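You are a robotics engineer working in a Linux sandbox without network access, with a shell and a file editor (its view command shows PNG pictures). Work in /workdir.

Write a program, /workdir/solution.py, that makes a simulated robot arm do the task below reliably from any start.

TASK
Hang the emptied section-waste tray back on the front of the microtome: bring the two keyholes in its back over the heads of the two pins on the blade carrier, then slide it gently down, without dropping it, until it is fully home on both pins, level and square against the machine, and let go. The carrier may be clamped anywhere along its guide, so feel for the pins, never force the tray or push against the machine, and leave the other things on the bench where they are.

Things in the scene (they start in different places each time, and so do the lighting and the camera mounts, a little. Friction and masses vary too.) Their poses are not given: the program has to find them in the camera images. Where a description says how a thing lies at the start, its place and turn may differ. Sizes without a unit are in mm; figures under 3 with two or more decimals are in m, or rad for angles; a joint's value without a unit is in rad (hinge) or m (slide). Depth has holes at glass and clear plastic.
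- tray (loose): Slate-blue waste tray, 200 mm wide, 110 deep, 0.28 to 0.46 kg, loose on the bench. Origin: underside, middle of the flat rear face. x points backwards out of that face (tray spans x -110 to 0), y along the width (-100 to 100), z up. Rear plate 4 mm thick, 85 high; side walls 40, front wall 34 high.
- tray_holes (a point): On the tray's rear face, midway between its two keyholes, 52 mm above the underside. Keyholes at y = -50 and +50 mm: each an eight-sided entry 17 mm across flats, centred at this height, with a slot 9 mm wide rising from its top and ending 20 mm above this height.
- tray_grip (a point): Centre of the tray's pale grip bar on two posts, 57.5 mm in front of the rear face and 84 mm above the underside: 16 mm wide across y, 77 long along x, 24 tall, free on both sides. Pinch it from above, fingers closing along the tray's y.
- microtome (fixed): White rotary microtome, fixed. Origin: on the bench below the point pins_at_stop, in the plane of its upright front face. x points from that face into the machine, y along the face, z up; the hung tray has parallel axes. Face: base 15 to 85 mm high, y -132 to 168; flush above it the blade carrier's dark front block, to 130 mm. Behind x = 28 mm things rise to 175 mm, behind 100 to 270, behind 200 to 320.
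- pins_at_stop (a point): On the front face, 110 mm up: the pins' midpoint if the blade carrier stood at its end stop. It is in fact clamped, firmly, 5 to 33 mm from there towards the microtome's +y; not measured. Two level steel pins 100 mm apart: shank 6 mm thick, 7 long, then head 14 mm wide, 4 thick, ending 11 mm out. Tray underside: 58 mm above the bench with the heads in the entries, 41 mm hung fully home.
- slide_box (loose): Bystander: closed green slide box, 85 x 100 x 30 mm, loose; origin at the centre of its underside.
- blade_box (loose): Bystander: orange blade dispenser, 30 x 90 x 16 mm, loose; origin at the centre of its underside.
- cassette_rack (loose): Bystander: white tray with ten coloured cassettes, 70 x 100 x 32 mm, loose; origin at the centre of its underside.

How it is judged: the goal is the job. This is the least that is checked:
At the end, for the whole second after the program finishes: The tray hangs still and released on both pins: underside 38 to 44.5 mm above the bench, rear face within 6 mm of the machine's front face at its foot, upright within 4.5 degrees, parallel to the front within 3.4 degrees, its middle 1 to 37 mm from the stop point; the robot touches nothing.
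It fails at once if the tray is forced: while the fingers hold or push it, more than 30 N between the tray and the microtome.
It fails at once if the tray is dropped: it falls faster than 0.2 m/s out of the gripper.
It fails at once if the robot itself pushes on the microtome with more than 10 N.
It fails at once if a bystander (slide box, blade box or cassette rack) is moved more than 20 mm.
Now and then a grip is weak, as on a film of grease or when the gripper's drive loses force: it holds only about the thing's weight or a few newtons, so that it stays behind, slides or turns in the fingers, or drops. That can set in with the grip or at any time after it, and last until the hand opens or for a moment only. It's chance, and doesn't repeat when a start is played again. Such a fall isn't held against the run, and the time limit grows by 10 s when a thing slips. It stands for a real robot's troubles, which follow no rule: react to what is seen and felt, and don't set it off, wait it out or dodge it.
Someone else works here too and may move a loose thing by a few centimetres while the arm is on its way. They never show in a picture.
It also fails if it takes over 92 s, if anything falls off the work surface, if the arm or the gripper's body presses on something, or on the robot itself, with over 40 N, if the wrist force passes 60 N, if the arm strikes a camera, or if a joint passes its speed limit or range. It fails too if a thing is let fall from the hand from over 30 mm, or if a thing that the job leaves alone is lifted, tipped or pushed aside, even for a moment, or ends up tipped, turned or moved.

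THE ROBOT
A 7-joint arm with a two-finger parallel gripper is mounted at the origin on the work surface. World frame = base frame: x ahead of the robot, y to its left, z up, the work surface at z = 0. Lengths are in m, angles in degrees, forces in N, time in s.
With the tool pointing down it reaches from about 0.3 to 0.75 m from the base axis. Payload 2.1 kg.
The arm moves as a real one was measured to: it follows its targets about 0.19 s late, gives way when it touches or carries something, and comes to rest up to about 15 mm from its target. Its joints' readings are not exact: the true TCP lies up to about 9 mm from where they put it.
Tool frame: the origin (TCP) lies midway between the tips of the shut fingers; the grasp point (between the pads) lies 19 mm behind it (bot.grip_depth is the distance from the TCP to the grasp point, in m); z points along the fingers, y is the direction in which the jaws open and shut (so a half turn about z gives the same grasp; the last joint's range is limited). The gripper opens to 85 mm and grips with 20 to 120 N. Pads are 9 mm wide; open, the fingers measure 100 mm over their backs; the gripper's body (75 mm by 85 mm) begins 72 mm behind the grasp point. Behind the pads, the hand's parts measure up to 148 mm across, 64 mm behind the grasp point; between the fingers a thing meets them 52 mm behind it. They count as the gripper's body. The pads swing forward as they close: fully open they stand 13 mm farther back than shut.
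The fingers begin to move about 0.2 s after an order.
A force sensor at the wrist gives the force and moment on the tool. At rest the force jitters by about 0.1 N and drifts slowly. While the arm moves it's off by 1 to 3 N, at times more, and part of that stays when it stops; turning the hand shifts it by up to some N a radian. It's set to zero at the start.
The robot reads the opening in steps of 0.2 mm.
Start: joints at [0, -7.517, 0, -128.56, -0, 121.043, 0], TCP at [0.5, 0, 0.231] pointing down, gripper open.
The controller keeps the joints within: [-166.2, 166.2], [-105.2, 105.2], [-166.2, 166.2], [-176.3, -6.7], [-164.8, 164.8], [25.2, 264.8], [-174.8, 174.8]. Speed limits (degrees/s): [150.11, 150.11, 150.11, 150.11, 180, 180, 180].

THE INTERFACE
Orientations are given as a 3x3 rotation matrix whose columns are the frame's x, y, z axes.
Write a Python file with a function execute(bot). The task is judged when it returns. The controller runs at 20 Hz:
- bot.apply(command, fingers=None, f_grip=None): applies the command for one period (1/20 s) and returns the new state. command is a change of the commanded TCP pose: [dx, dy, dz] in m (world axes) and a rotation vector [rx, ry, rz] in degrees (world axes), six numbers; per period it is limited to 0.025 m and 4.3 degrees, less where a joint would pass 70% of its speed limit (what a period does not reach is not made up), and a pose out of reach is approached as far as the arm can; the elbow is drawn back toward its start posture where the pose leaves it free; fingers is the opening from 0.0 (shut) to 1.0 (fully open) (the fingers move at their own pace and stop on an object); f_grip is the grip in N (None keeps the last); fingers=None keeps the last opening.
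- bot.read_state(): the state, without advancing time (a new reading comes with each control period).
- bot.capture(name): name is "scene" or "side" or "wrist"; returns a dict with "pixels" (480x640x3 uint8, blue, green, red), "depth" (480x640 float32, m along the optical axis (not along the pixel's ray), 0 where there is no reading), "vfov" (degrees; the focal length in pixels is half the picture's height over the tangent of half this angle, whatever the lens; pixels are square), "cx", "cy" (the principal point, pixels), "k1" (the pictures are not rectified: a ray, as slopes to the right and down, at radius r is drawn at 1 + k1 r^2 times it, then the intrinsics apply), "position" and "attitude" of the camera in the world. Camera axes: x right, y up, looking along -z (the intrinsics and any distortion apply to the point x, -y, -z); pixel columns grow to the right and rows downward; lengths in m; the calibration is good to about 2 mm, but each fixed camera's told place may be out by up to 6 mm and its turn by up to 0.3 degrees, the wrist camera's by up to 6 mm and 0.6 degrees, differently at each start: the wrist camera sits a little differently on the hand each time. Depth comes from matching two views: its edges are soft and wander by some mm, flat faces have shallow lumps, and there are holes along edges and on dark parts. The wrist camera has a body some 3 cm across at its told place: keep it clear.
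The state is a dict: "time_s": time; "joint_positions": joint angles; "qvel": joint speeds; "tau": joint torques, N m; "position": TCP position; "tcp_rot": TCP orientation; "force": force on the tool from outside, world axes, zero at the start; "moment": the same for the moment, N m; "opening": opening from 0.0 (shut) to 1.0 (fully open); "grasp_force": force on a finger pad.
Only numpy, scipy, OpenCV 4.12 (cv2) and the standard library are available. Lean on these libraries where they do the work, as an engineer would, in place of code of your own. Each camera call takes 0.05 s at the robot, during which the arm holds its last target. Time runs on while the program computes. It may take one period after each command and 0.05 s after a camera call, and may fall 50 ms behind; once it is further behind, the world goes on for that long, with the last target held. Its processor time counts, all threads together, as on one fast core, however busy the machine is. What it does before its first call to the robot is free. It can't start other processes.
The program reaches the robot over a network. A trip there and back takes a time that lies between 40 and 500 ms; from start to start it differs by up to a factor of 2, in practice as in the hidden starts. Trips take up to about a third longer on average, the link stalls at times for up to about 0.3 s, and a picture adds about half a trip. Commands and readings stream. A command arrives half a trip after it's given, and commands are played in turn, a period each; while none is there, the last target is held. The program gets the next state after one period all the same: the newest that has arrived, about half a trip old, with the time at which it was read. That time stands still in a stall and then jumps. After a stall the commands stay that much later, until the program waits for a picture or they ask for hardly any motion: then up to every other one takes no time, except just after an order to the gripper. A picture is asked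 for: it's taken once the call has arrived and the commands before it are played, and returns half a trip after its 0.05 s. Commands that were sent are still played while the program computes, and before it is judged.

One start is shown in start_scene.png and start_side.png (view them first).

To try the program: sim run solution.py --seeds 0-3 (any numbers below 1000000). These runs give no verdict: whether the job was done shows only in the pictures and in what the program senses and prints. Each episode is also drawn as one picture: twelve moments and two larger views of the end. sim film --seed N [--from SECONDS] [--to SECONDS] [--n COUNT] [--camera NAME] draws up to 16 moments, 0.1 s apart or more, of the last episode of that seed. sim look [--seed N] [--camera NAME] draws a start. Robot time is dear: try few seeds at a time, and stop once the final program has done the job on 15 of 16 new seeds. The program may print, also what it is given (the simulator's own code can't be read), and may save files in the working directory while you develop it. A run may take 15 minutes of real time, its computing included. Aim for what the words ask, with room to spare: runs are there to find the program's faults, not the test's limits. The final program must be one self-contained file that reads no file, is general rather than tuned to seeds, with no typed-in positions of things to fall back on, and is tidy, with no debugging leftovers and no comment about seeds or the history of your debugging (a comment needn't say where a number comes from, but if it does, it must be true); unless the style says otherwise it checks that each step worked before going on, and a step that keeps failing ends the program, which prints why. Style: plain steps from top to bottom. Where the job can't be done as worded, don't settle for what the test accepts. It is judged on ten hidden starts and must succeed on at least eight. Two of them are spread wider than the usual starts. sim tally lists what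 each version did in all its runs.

View /workdir/start_scene.png

View /workdir/start_side.png

```bash
cd /workdir; ls -la; sim --help; sim run --help; sim look --help; sim film --help; nproc; python3 -V
```

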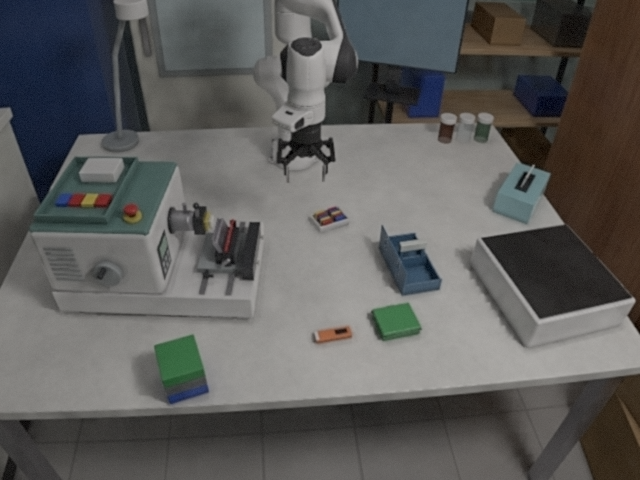

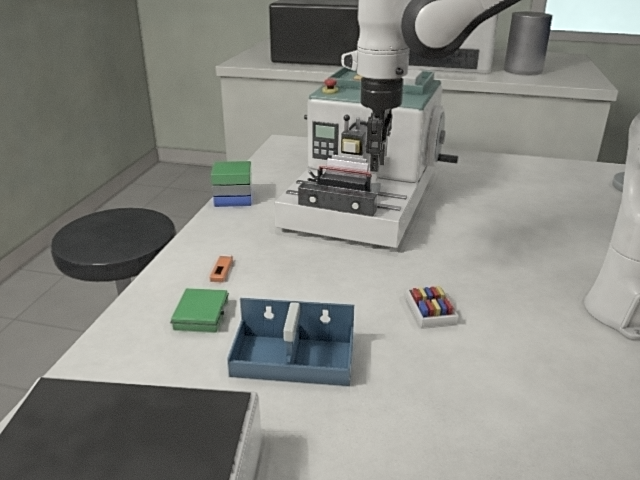

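```text
total 768
drwxr-xr-x  3 agent agent   4096 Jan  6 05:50 .
drwxr-xr-x 23 root  root    4096 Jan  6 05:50 ..
drwxr-xr-x  2 agent agent   4096 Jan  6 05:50 pics
-rw-r--r--  1 agent agent 387551 Jan  1  1970 start_scene.png
-rw-r--r--  1 agent agent 382530 Jan  1  1970 start_side.png
usage: sim [-h] {run,look,film,tally} ...

positional arguments:
  {run,look,film,tally}

options:
  -h, --help            show this help message and exit
usage: sim run [-h] [--seeds SEEDS] [--film] program

positional arguments:
  program

options:
  -h, --help     show this help message and exit
  --seeds SEEDS
  --film
usage: sim look [-h] [--seed SEED] [--camera CAMERA]

options:
  -h, --help       show this help message and exit
  --seed SEED
  --camera CAMERA
usage: sim film [-h] [--seed SEED] [--from START] [--to STOP] [--n N]
                [--camera CAMERA]

options:
  -h, --help       show this help message and exit
  --seed SEED
  --from START
  --to STOP
  --n N
  --camera CAMERA
4
Python 3.13.15
```

```bash
cd /workdir; for s in 1 2 3; do sim look --seed $s; done; sim look --seed 1 --camera wrist; ls pics
cat > probe.py <<'E'
import numpy as np, pickle, time
def execute(bot):
    d={}
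    s=bot.read_state(); print(s, bot.grip_depth)
    for n in ("scene","side","wrist"):
        d[n]=bot.capture(n); print(n,{k:v for k,v in d[n].items() if k not in("pixels","depth")}, bot.read_state()["time_s"])
    d['s']=s
    pickle.dump(d,open("data/p_%d.pkl"%(time.time()*1000),"wb"))
E
mkdir -p data; sim run probe.py --seeds 0-5; ls data
```

```text
picture: /workdir/pics/look_1.png
picture: /workdir/pics/look_2.png
picture: /workdir/pics/look_3.png
picture: /workdir/pics/look_4.png
look_1.png
look_2.png
look_3.png
look_4.png
seed 0: ran (2.19 s, 0.09 s of it while the program computed)
  peaks (forces smoothed over 0.04 s; joint_speed as a share of its limit): {'wrist_N': 0.03, 'joint_speed': 0.0}
  printed:
    {'time_s': 0.0, 'joint_positions': array([-2.17801233e-04, -7.29131148e+00,  4.29202716e-04, -1.28538857e+02,
            4.85235702e-06,  1.21038858e+02,  4.06826972e-04]), 'qvel': array([-0.1621633 , -0.06072584, -0.13559911, -0.02099769,  0.08455915,
            0.22012051,  0.01525739]), 'tau': array([ -0.03249069, -26.87725814,  -0.13776348,  23.45151972,
             0.67610061,   2.47341781,   0.07290564]), 'position': array([4.99730925e-01, 1.73298282e-06, 2.29507803e-01]), 'tcp_rot': array([[ 9.99993367e-01, -3.51527721e-06, -3.64227876e-03],
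           [-3.51854714e-06, -1.00000000e+00, -8.91362531e-07],
           [-3.64227875e-03,  9.04172148e-07, -9.99993367e-01]]), 'force': array([0., 0., 0.]), 'moment': array([-0.00397239, -0.00256949, -0.0059751 ]), 'grasp_force': 0.0, 'opening': 1.0004683840749415} 0.0187
    scene {'vfov': 50.006131837031894, 'cx': 319.6743500298272, 'cy': 243.35313007667096, 'k1': -0.12222944702778046, 'position': array([ 1.58949253, -0.08673566,  1.01925563]), 'attitude': array([[ 0.12856502, -0.67423658,  0.72723866],
           [ 0.99168508,  0.08324109, -0.09814087],
           [ 0.00563403,  0.73380921,  0.67933225]])} 0.2833
    side {'vfov': 45.60059556540792, 'cx': 315.62150013502844, 'cy': 242.42326591406902, 'k1': -0.04335122439485622, 'position': array([0.37266596, 1.01138161, 0.63849567]), 'attitude': array([[-0.97026141,  0.13066297, -0.20376454],
           [-0.24145082, -0.46276768,  0.85296399],
           [ 0.01715516,  0.87679716,  0.4805543 ]])} 0.5583
    wrist {'vfov': 62.13414186680638, 'cx': 318.7226739338838, 'cy': 244.29709597866574, 'k1': -0.08504531760046923, 'position': array([0.422729  , 0.00264858, 0.40077252]), 'attitude': array([[ 7.03350516e-04, -9.62928826e-01, -2.69754667e-01],
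           [ 9.99999684e-01,  7.77437174e-04, -1.67805706e-04],
           [ 3.71302258e-04, -2.69754464e-01,  9.62929069e-01]])} 0.825
seed 1: ran (2.03 s)
  peaks (forces smoothed over 0.04 s; joint_speed as a share of its limit): {'wrist_N': 0.03, 'joint_speed': 0.0}
  printed:
    {'time_s': 0.0, 'joint_positions': array([ 5.50279937e-05, -7.29106144e+00,  4.87181169e-05, -1.28539129e+02,
            8.19232607e-05,  1.21039580e+02, -1.32439920e-04]), 'qvel': array([-0.13954867, -0.0032928 ,  0.15945255,  0.1127893 ,  0.10397169,
            0.10273296,  0.05956355]), 'tau': array([ -0.02783318, -26.84260183,  -0.12110292,  23.49277419,
             0.70697203,   2.48672826,   0.07236301]), 'position': array([4.99732210e-01, 1.19098772e-06, 2.29504546e-01]), 'tcp_rot': array([[ 9.99993380e-01,  3.37361667e-06, -3.63878740e-03],
           [ 3.37768035e-06, -1.00000000e+00,  1.11062161e-06],
           [-3.63878739e-03, -1.12290492e-06, -9.99993380e-01]]), 'force': array([0., 0., 0.]), 'moment': array([ 0.00589629, -0.01349043,  0.00399128]), 'grasp_force': 0.0, 'opening': 1.0004683840749415} 0.0187
    scene {'vfov': 50.006131837031894, 'cx': 319.6743500298272, 'cy': 243.35313007667096, 'k1': -0.12222944702778046, 'position': array([ 1.59228595, -0.10814943,  0.98088106]), 'attitude': array([[ 0.15498624, -0.65842953,  0.73651193],
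           [ 0.98788475,  0.0973034 , -0.12089567],
           [ 0.00793616,  0.74632607,  0.66553318]])} 0.1833
    side {'vfov': 45.60059556540792, 'cx': 315.62150013502844, 'cy': 242.42326591406902, 'k1': -0.04335122439485622, 'position': array([0.37223266, 1.02571051, 0.65291401]), 'attitude': array([[-0.97582823,  0.08970517, -0.1992793 ],
           [-0.21767186, -0.4801132 ,  0.84977072],
           [-0.01944779,  0.87260776,  0.4880343 ]])} 0.425
    wrist {'vfov': 62.13414186680638, 'cx': 318.7226739338838, 'cy': 244.29709597866574, 'k1': -0.08504531760046923, 'position': array([0.4227288 , 0.00264599, 0.40076785]), 'attitude': array([[ 7.02973745e-04, -9.62928828e-01, -2.69754663e-01],
           [ 9.99999684e-01,  7.77062229e-04, -1.67864007e-04],
           [ 3.71257251e-04, -2.69754460e-01,  9.62929070e-01]])} 0.675
seed 2: ran (1.94 s)
  peaks (forces smoothed over 0.04 s; joint_speed as a share of its limit): {'wrist_N': 0.03, 'joint_speed': 0.0}
  printed:
    {'time_s': 0.0, 'joint_positions': array([ 4.22255644e-04, -7.29105211e+00,  2.24190836e-04, -1.28538883e+02,
           -2.14908392e-04,  1.21039799e+02,  4.93844330e-05]), 'qvel': array([ 0.08888994,  0.05841039,  0.08515722, -0.13374187,  0.08488074,
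            0.02382376,  0.01175902]), 'tau': array([ -0.03311591, -26.8744124 ,  -0.17289953,  23.4511417 ,
             0.68559508,   2.47576988,   0.03541934]), 'position': array([4.99735170e-01, 4.78224336e-06, 2.29506764e-01]), 'tcp_rot': array([[ 9.99993408e-01,  1.23347898e-05, -3.63083440e-03],
           [ 1.23212510e-05, -1.00000000e+00, -3.75119917e-06],
           [-3.63083445e-03,  3.70643802e-06, -9.99993408e-01]]), 'force': array([0., 0., 0.]), 'moment': array([ 0.00148496,  0.00774713, -0.00421938]), 'grasp_force': 0.0, 'opening': 1.0004683840749415} 0.0187
    scene {'vfov': 50.006131837031894, 'cx': 319.6743500298272, 'cy': 243.35313007667096, 'k1': -0.12222944702778046, 'position': array([ 1.60880085, -0.08057874,  1.00502488]), 'attitude': array([[ 0.12809138, -0.66934934,  0.73182242],
           [ 0.99162842,  0.09856581, -0.0834138 ],
           [-0.0162997 ,  0.7363805 ,  0.67637126]])} 0.1667
    side {'vfov': 45.60059556540792, 'cx': 315.62150013502844, 'cy': 242.42326591406902, 'k1': -0.04335122439485622, 'position': array([0.3685061 , 1.02964176, 0.67467066]), 'attitude': array([[-0.96935985,  0.12392853, -0.21209242],
           [-0.24562673, -0.47847341,  0.84304846],
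           [ 0.00299717,  0.8693129 ,  0.49425307]])} 0.375
    wrist {'vfov': 62.13414186680638, 'cx': 318.7226739338838, 'cy': 244.29709597866574, 'k1': -0.08504531760046923, 'position': array([0.42272428, 0.00264073, 0.40076131]), 'attitude': array([[ 7.03307427e-04, -9.62928912e-01, -2.69754362e-01],
           [ 9.99999684e-01,  7.77431167e-04, -1.67944432e-04],
           [ 3.71433998e-04, -2.69754158e-01,  9.62929154e-01]])} 0.5917
seed 3: ran (1.91 s)
  peaks (forces smoothed over 0.04 s; joint_speed as a share of its limit): {'wrist_N': 0.03, 'joint_speed': 0.0}
  printed:
    {'time_s': 0.0, 'joint_positions': array([ 1.57643863e-04, -7.29110120e+00, -4.83093708e-05, -1.28538914e+02,
            4.49122453e-04,  1.21039436e+02,  1.35415251e-04]), 'qvel': array([ 0.00816515,  0.08893227, -0.03804031, -0.09773465,  0.00995622,
           -0.10875155, -0.00840844]), 'tau': array([ 2.06929398e-03, -2.68596130e+01, -1.54805848e-01,  2.34194917e+01,
            6.84694083e-01,  2.49588528e+00,  7.95959336e-02]), 'position': array([4.99733137e-01, 2.61672294e-06, 2.29506394e-01]), 'tcp_rot': array([[ 9.99993387e-01, -4.51459605e-06, -3.63684800e-03],
           [-4.48983586e-06, -1.00000000e+00,  6.81630753e-06],
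           [-3.63684803e-03, -6.79993360e-06, -9.99993387e-01]]), 'force': array([0., 0., 0.]), 'moment': array([-0.00392424, -0.0054554 , -0.00834225]), 'grasp_force': 0.0, 'opening': 1.0004683840749415} 0.0187
    scene {'vfov': 50.006131837031894, 'cx': 319.6743500298272, 'cy': 243.35313007667096, 'k1': -0.12222944702778046, 'position': array([ 1.60802468, -0.09601947,  1.00629977]), 'attitude': array([[ 0.13143517, -0.67098564,  0.72972808],
           [ 0.99130766,  0.0932862 , -0.09277291],
           [-0.00582427,  0.73557865,  0.67741429]])} 0.15
    side {'vfov': 45.60059556540792, 'cx': 315.62150013502844, 'cy': 242.42326591406902, 'k1': -0.04335122439485622, 'position': array([0.3522124 , 1.03523595, 0.63919122]), 'attitude': array([[-0.97200391,  0.11483262, -0.20499236],
           [-0.23479377, -0.44142551,  0.8660343 ],
           [ 0.00896012,  0.88991965,  0.45602931]])} 0.3583
    wrist {'vfov': 62.13414186680638, 'cx': 318.7226739338838, 'cy': 244.29709597866574, 'k1': -0.08504531760046923, 'position': array([0.42272657, 0.00264626, 0.4007697 ]), 'attitude': array([[ 7.02987009e-04, -9.62928873e-01, -2.69754504e-01],
           [ 9.99999684e-01,  7.77101212e-04, -1.67954221e-04],
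           [ 3.71354520e-04, -2.69754300e-01,  9.62929114e-01]])} 0.5583
seed 4: ran (1.82 s)
  peaks (forces smoothed over 0.04 s; joint_speed as a share of its limit): {'wrist_N': 0.03, 'joint_speed': 0.0}
  printed:
    {'time_s': 0.0, 'joint_positions': array([ 1.19324391e-04, -7.29104996e+00,  1.47148517e-04, -1.28538695e+02,
            1.38835317e-04,  1.21039417e+02, -4.56639601e-04]), 'qvel': array([-0.05222743, -0.06535291, -0.07851926,  0.01547526,  0.06926893,
           -0.04563342, -0.00880941]), 'tau': array([-2.06788838e-02, -2.69024599e+01, -1.67470393e-01,  2.34574973e+01,
            6.68928492e-01,  2.52139423e+00,  2.70238534e-02]), 'position': array([4.99734579e-01, 2.78970473e-06, 2.29507668e-01]), 'tcp_rot': array([[ 9.99993396e-01,  1.13429039e-05, -3.63424874e-03],
           [ 1.13492785e-05, -1.00000000e+00,  1.73341428e-06],
           [-3.63424872e-03, -1.77464894e-06, -9.99993396e-01]]), 'force': array([0., 0., 0.]), 'moment': array([ 0.01549504, -0.01112918,  0.0166399 ]), 'grasp_force': 0.0, 'opening': 1.0004683840749415} 0.0187
    scene {'vfov': 50.006131837031894, 'cx': 319.6743500298272, 'cy': 243.35313007667096, 'k1': -0.12222944702778046, 'position': array([ 1.60559602, -0.07093659,  1.00594012]), 'attitude': array([[ 0.13434666, -0.65497246,  0.74361418],
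           [ 0.99090654,  0.09442213, -0.09585762],
           [-0.00742953,  0.74973031,  0.6617018 ]])} 0.1333
    side {'vfov': 45.60059556540792, 'cx': 315.62150013502844, 'cy': 242.42326591406902, 'k1': -0.04335122439485622, 'position': array([0.38786586, 0.99856739, 0.66745682]), 'attitude': array([[-0.97980692,  0.10423336, -0.17062769],
           [-0.19987359, -0.48763136,  0.84986246],
           [ 0.00538061,  0.86680509,  0.49861807]])} 0.3083
    wrist {'vfov': 62.13414186680638, 'cx': 318.7226739338838, 'cy': 244.29709597866574, 'k1': -0.08504531760046923, 'position': array([0.42273075, 0.0026467 , 0.40076773]), 'attitude': array([[ 7.02840391e-04, -9.62928866e-01, -2.69754528e-01],
           [ 9.99999684e-01,  7.76921845e-04, -1.67857432e-04],
           [ 3.71212953e-04, -2.69754325e-01,  9.62929108e-01]])} 0.4833
seed 5: ran (1.87 s)
  peaks (forces smoothed over 0.04 s; joint_speed as a share of its limit): {'wrist_N': 0.03, 'joint_speed': 0.0}
  printed:
    {'time_s': 0.0, 'joint_positions': array([ 1.78197523e-04, -7.29133925e+00,  7.62070231e-05, -1.28539330e+02,
            1.90663571e-04,  1.21039075e+02, -5.39273489e-04]), 'qvel': array([-0.08336728, -0.13376349,  0.03950633, -0.02340849,  0.07812366,
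           -0.20970325, -0.09847303]), 'tau': array([-6.22381841e-03, -2.69108774e+01, -1.35707325e-01,  2.34035396e+01,
            6.62674676e-01,  2.46716304e+00,  8.70483570e-02]), 'position': array([4.99728579e-01, 2.89593589e-06, 2.29504596e-01]), 'tcp_rot': array([[ 9.99993352e-01,  1.21152513e-05, -3.64626257e-03],
           [ 1.21250539e-05, -1.00000000e+00,  2.66627784e-06],
           [-3.64626254e-03, -2.71047124e-06, -9.99993352e-01]]), 'force': array([0., 0., 0.]), 'moment': array([-0.00130951,  0.00350514,  0.00561878]), 'grasp_force': 0.0, 'opening': 1.0004683840749415} 0.0187
    scene {'vfov': 50.006131837031894, 'cx': 319.6743500298272, 'cy': 243.35313007667096, 'k1': -0.12222944702778046, 'position': array([ 1.59582419, -0.09894051,  1.00512931]), 'attitude': array([[ 0.12234875, -0.67096593,  0.73132449],
           [ 0.99236867,  0.07131696, -0.10058984],
           [ 0.01533652,  0.73805055,  0.67457111]])} 0.15
    side {'vfov': 45.60059556540792, 'cx': 315.62150013502844, 'cy': 242.42326591406902, 'k1': -0.04335122439485622, 'position': array([0.35525778, 1.02239952, 0.65835909]), 'attitude': array([[-0.97395638,  0.08576198, -0.20989009],
           [-0.22540118, -0.46650722,  0.85531592],
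           [-0.02456166,  0.88034987,  0.47368853]])} 0.3417
    wrist {'vfov': 62.13414186680638, 'cx': 318.7226739338838, 'cy': 244.29709597866574, 'k1': -0.08504531760046923, 'position': array([0.42272412, 0.00264241, 0.40076452]), 'attitude': array([[ 7.03033059e-04, -9.62928772e-01, -2.69754864e-01],
           [ 9.99999684e-01,  7.77117014e-04, -1.67839403e-04],
           [ 3.71248484e-04, -2.69754660e-01,  9.62929014e-01]])} 0.525
6 run
p_1799214656738.pkl
p_1799214656746.pkl
p_1799214656966.pkl
p_1799214657810.pkl
p_1799214662700.pkl
p_1799214663581.pkl
```

```bash
cd /workdir; cat > v.py <<'E'
import pickle,glob,cv2,numpy as np
D=[pickle.load(open(f,'rb')) for f in sorted(glob.glob('data/p_*.pkl'))]
for n in ('scene','side','wrist'):
    im=[d[n]['pixels'] for d in D]
    cv2.imwrite(f'pics/all_{n}.png',np.vstack([np.hstack(im[:3]),np.hstack(im[3:6])]))
d=D[0]
cv2.imwrite('pics/dep.png',np.hstack([cv2.applyColorMap(np.uint8(np.clip(d[n]['depth']/m,0,1)*255),cv2.COLORMAP_TURBO) for n,m in(('scene',2),('side',2),('wrist',.6))]))
E
python3 v.py; ls pics; python3 -c "import matplotlib"
```

View /workdir/pics/all_scene.png

View /workdir/pics/all_side.png

View /workdir/pics/all_wrist.png

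View /workdir/pics/dep.png

```text
all_scene.png
all_side.png
all_wrist.png
dep.png
look_1.png
look_2.png
look_3.png
look_4.png
Traceback (most recent call last):
  File "<string>", line 1, in <module>
    import matplotlib
ModuleNotFoundError: No module named 'matplotlib'
```

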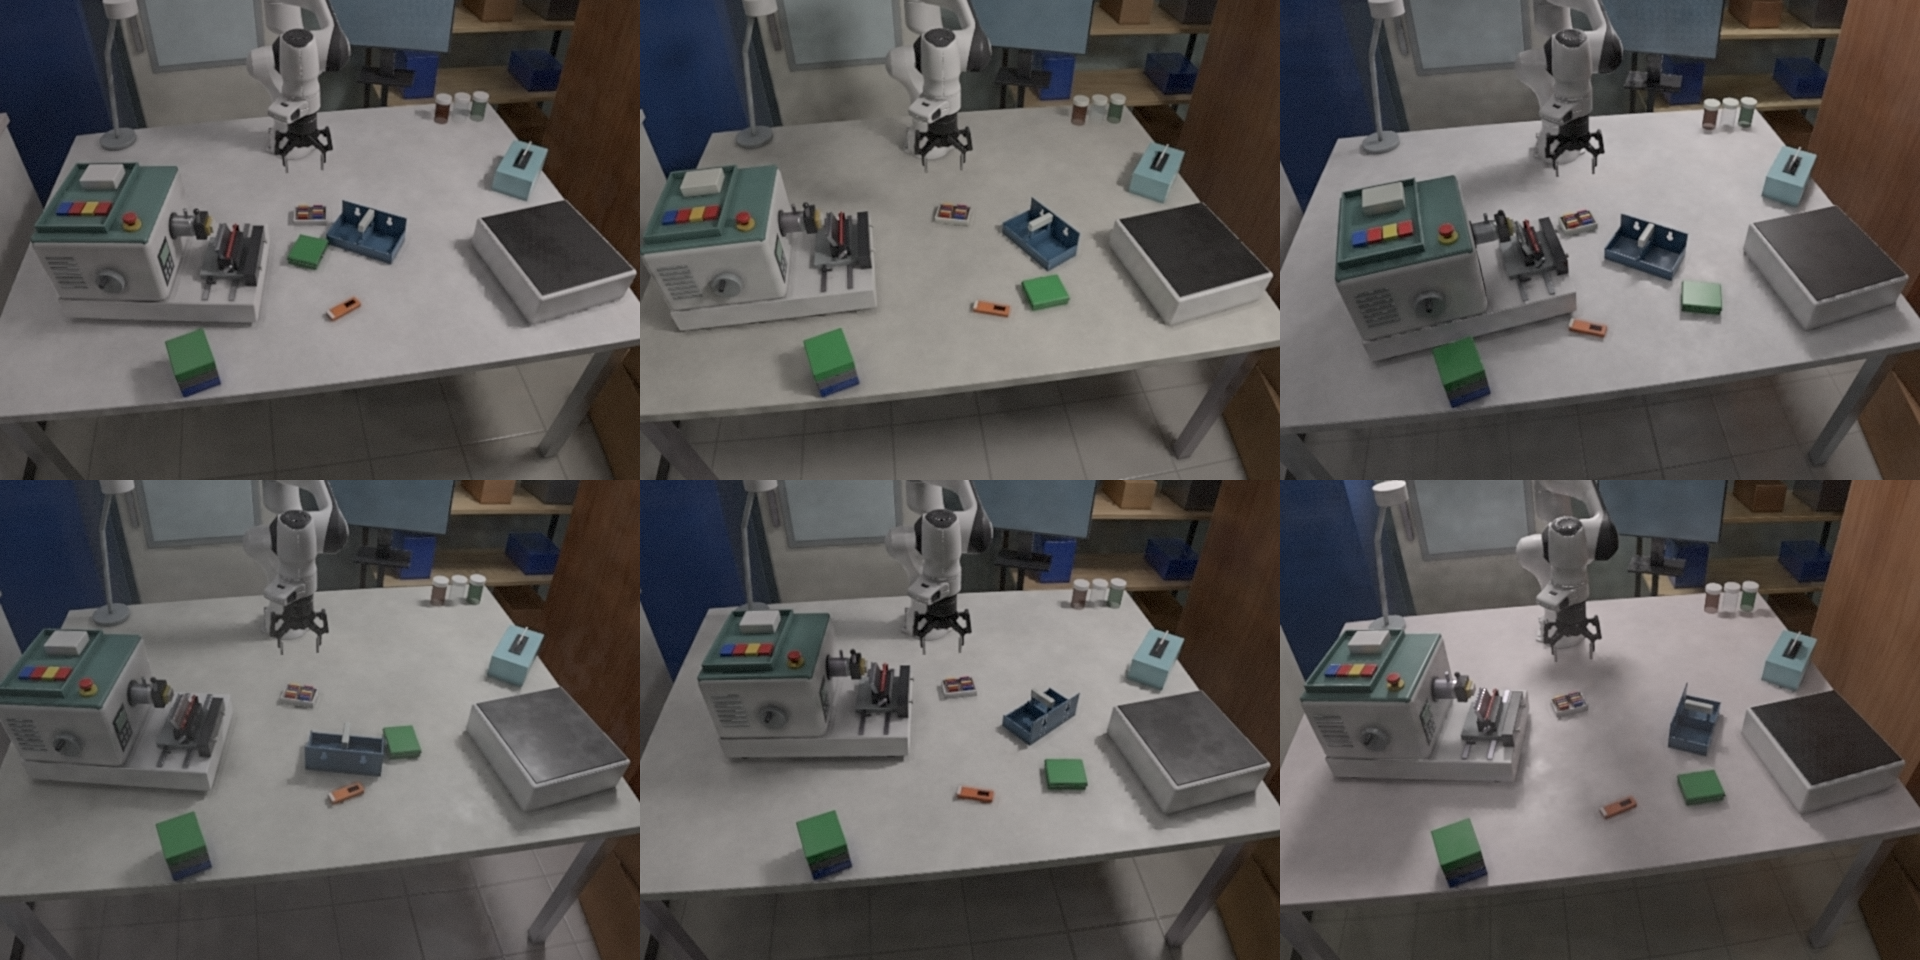

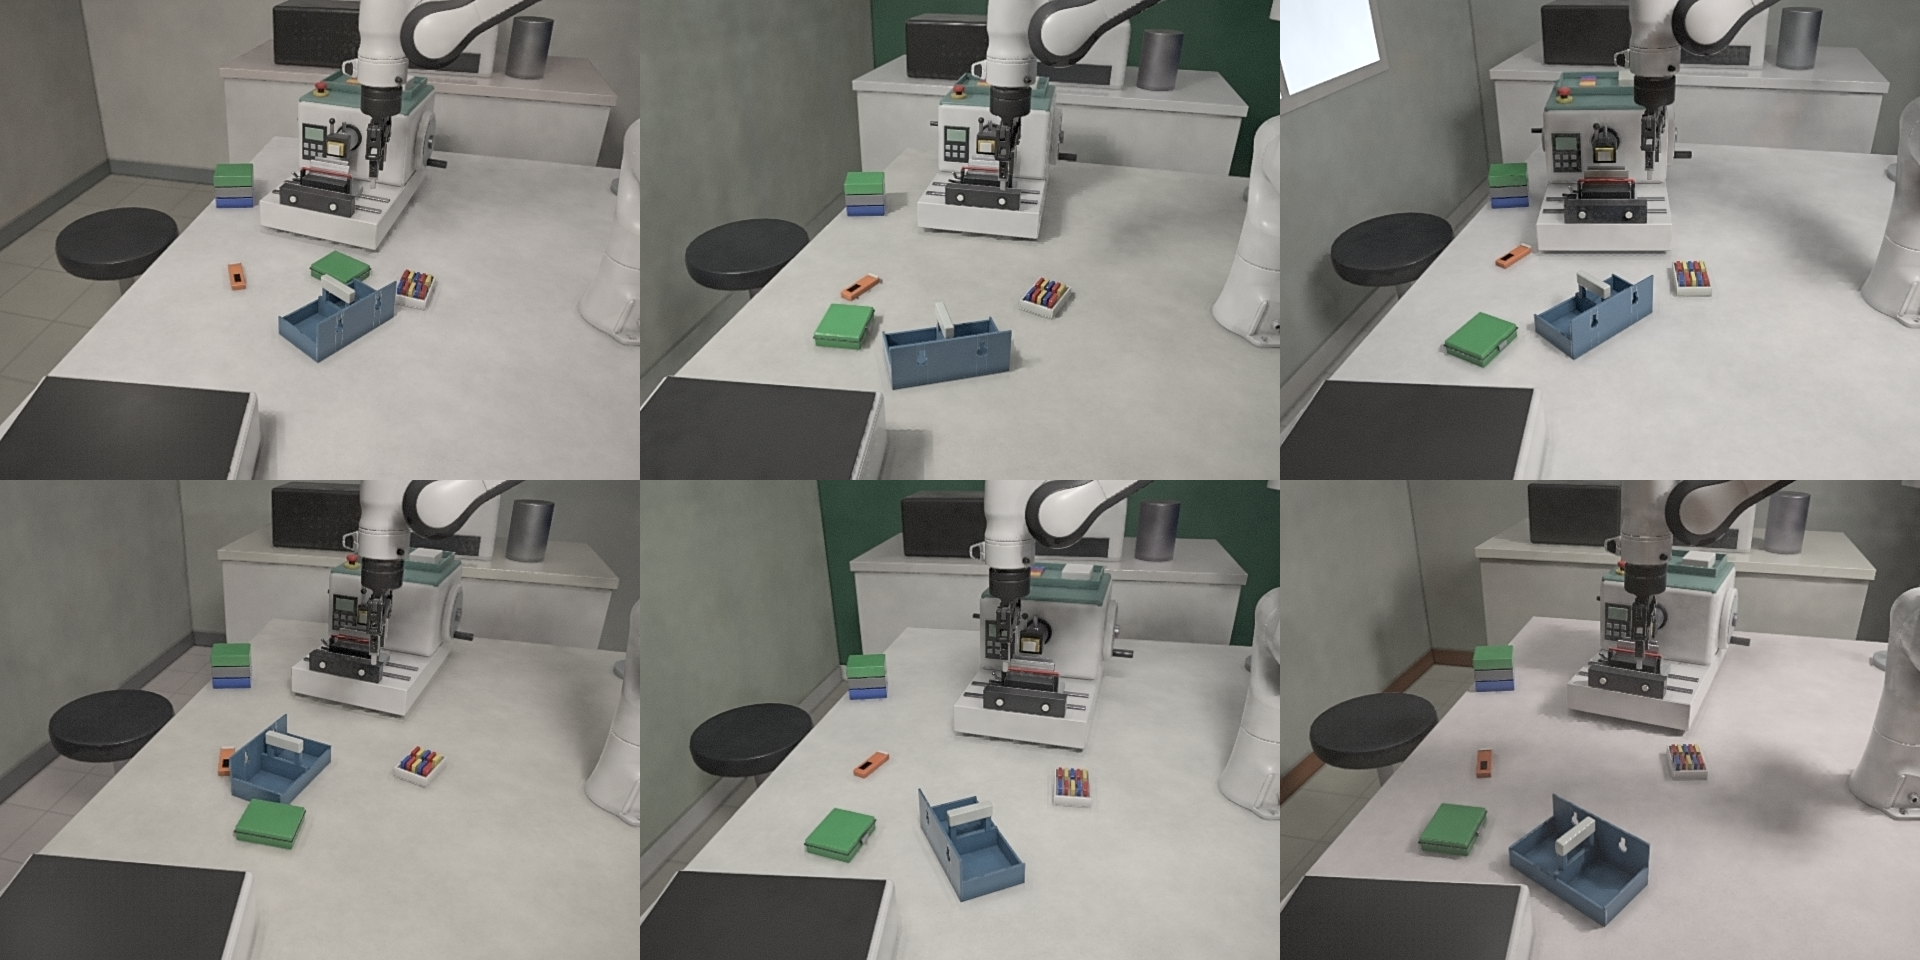

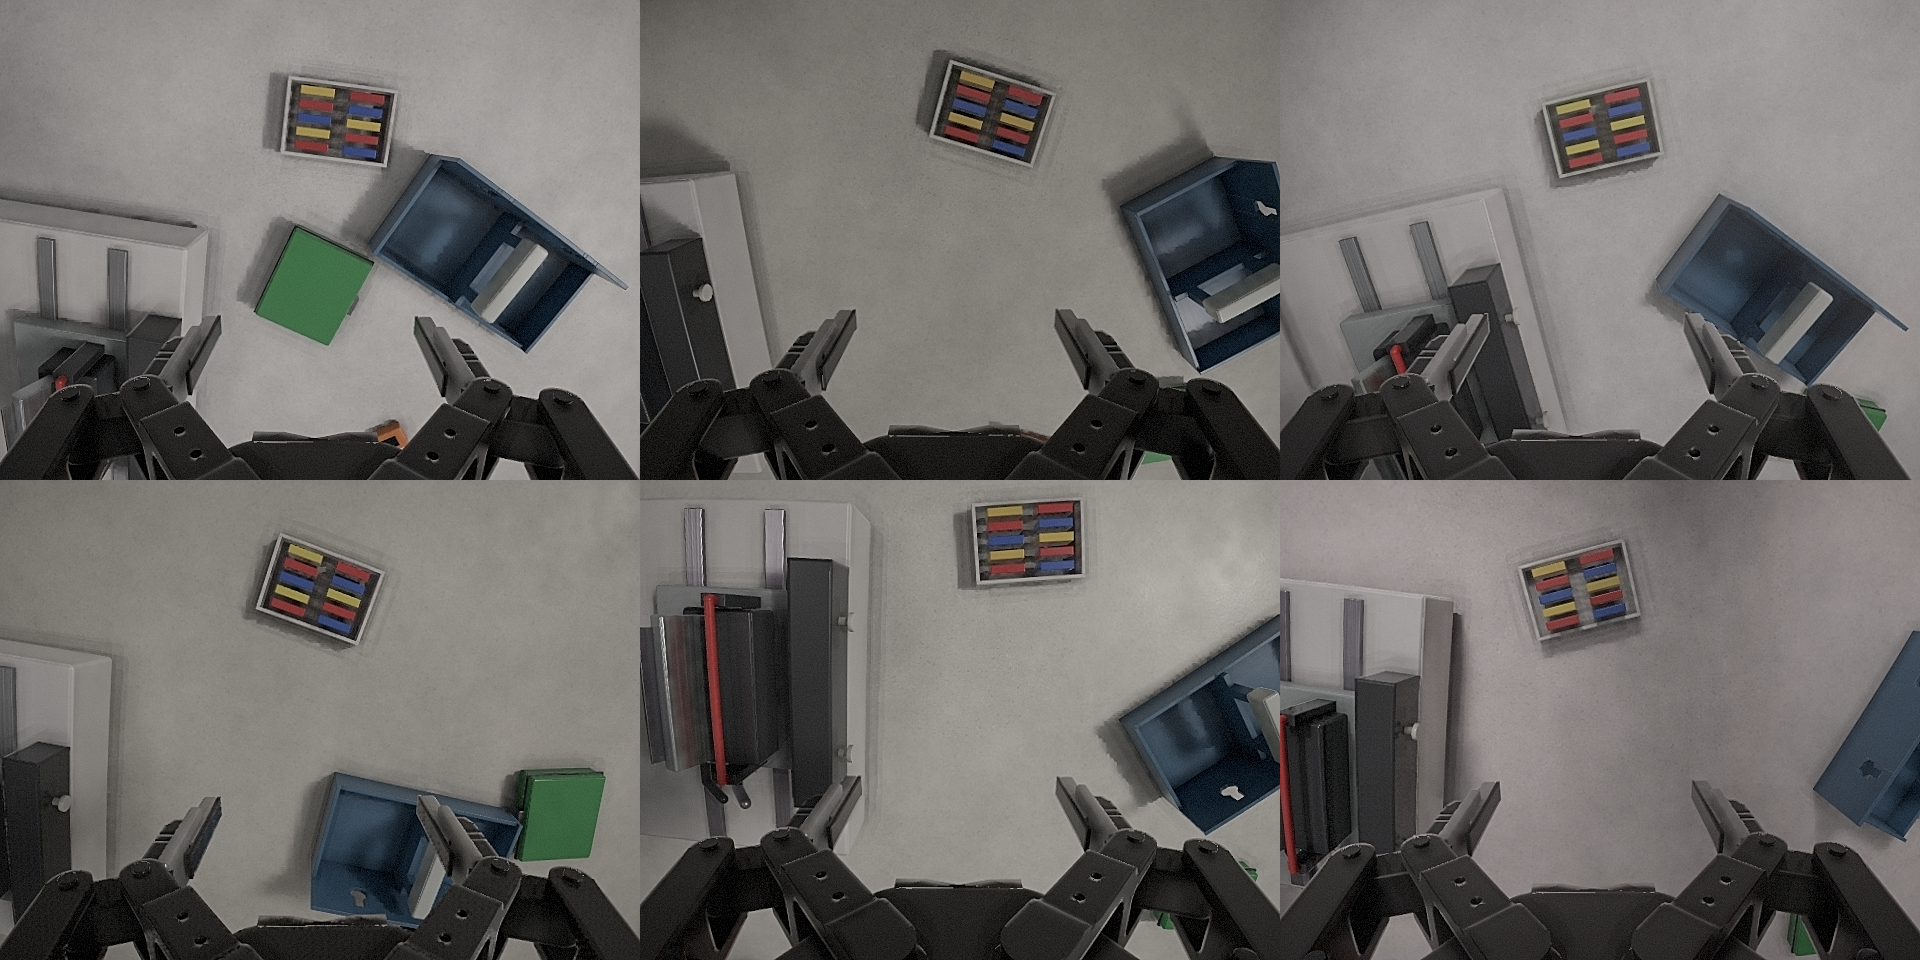

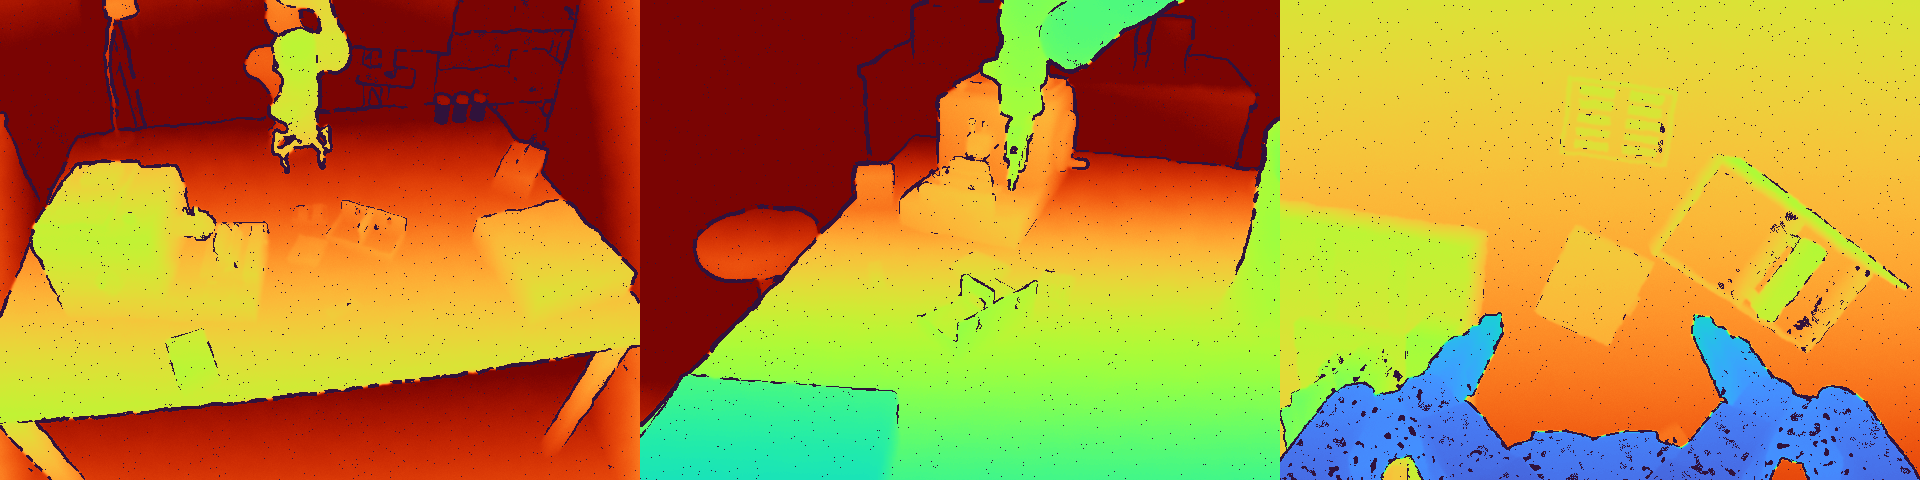

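```bash
cd /workdir; cat > lib.py <<'E'
import numpy as np, cv2
def rays(c,uv=None):
    f=240/np.tan(np.radians(c['vfov'])/2)
    if uv is None:
        uv=np.dstack(np.meshgrid(np.arange(640.),np.arange(480.)))
    d=(uv-[c['cx'],c['cy']])/f
    r=d.copy()
    for _ in range(8): r=d/(1+c['k1']*(r**2).sum(-1,keepdims=True))
    return np.concatenate([r[...,:1],-r[...,1:],-np.ones_like(r[...,:1])],-1)
def cloud(c):
    return (rays(c)*c['depth'][...,None])@c['attitude'].T+c['position']
def top(c,x0=0.1,x1=1.0,y0=-0.8,y1=0.7,res=0.003):
    P=cloud(c)[c['depth']>0]; C=c['pixels'][c['depth']>0]
    o=np.argsort(P[:,2]);P=P[o];C=C[o]
    i=((P[:,0]-x0)/res).astype(int);j=((P[:,1]-y0)/res).astype(int)
    H,W=int((x1-x0)/res),int((y1-y0)/res)
    k=(i>=0)&(i<H)&(j>=0)&(j<W)&(P[:,2]>-.03)
    im=np.zeros((H,W,3),np.uint8);h=im.copy()
    im[i[k],j[k]]=C[k]
    h[i[k],j[k]]=cv2.applyColorMap(np.uint8(np.clip((P[k,2]+.02)/.2,0,1)*255)[:,None],cv2.COLORMAP_TURBO)[:,0]
    return im,h
E
cat > v.py <<'E'
import pickle,glob
from lib import *
D=[pickle.load(open(f,'rb')) for f in sorted(glob.glob('data/p_*.pkl'))]
rows=[]
for d in D[:2]:
    t=[top(d[n]) for n in('scene','side','wrist')]
    rows+=[np.hstack([a[0] for a in t]),np.hstack([a[1] for a in t])]
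cv2.imwrite('pics/top.png',np.vstack(rows))
for d in D:
  for n in('scene','side','wrist'):
    P=cloud(d[n]);m=(abs(P[...,2])<.015)&(d[n]['depth']>0)&(P[...,0]>.25)&(P[...,0]<.9)&(abs(P[...,1])<.4)
    Q=P[m];A=np.c_[Q[:,:2]-[.5,0],np.ones(len(Q))];w=np.linalg.lstsq(A,Q[:,2],rcond=None)[0]
    print(n,np.degrees(w[:2]).round(2),(w[2]*1e3).round(1),(1.48*np.median(abs(A@w-Q[:,2]))*1e3).round(2),end=' | ')
  print()
E
python3 v.py
```

View /workdir/pics/top.png

```text
scene [-0.09  0.24] -3.6 3.33 | side [0.28 0.06] -4.0 2.13 | wrist [0.64 0.22] 1.2 1.13 | 
scene [0.09 0.02] -0.8 3.03 | side [ 0.03 -0.25] 5.2 1.91 | wrist [ 0.79 -0.24] 3.9 1.05 | 
scene [-0.06  0.09] -2.8 3.21 | side [-0.03 -0.08] -2.3 2.17 | wrist [ 0.86 -0.2 ] 2.9 1.07 | 
scene [-0.2   0.21] 7.7 2.75 | side [-0.17  0.12] -3.2 2.08 | wrist [ 0.83 -0.56] 3.0 0.98 | 
scene [-0.14 -0.05] 4.6 2.73 | side [0.11 0.16] 0.5 2.15 | wrist [0.56 0.09] -0.8 1.32 | 
scene [-0.15  0.03] 4.9 2.76 | side [-0.08  0.32] -6.6 2.68 | wrist [ 0.8  -0.15] -3.4 1.08 |
```

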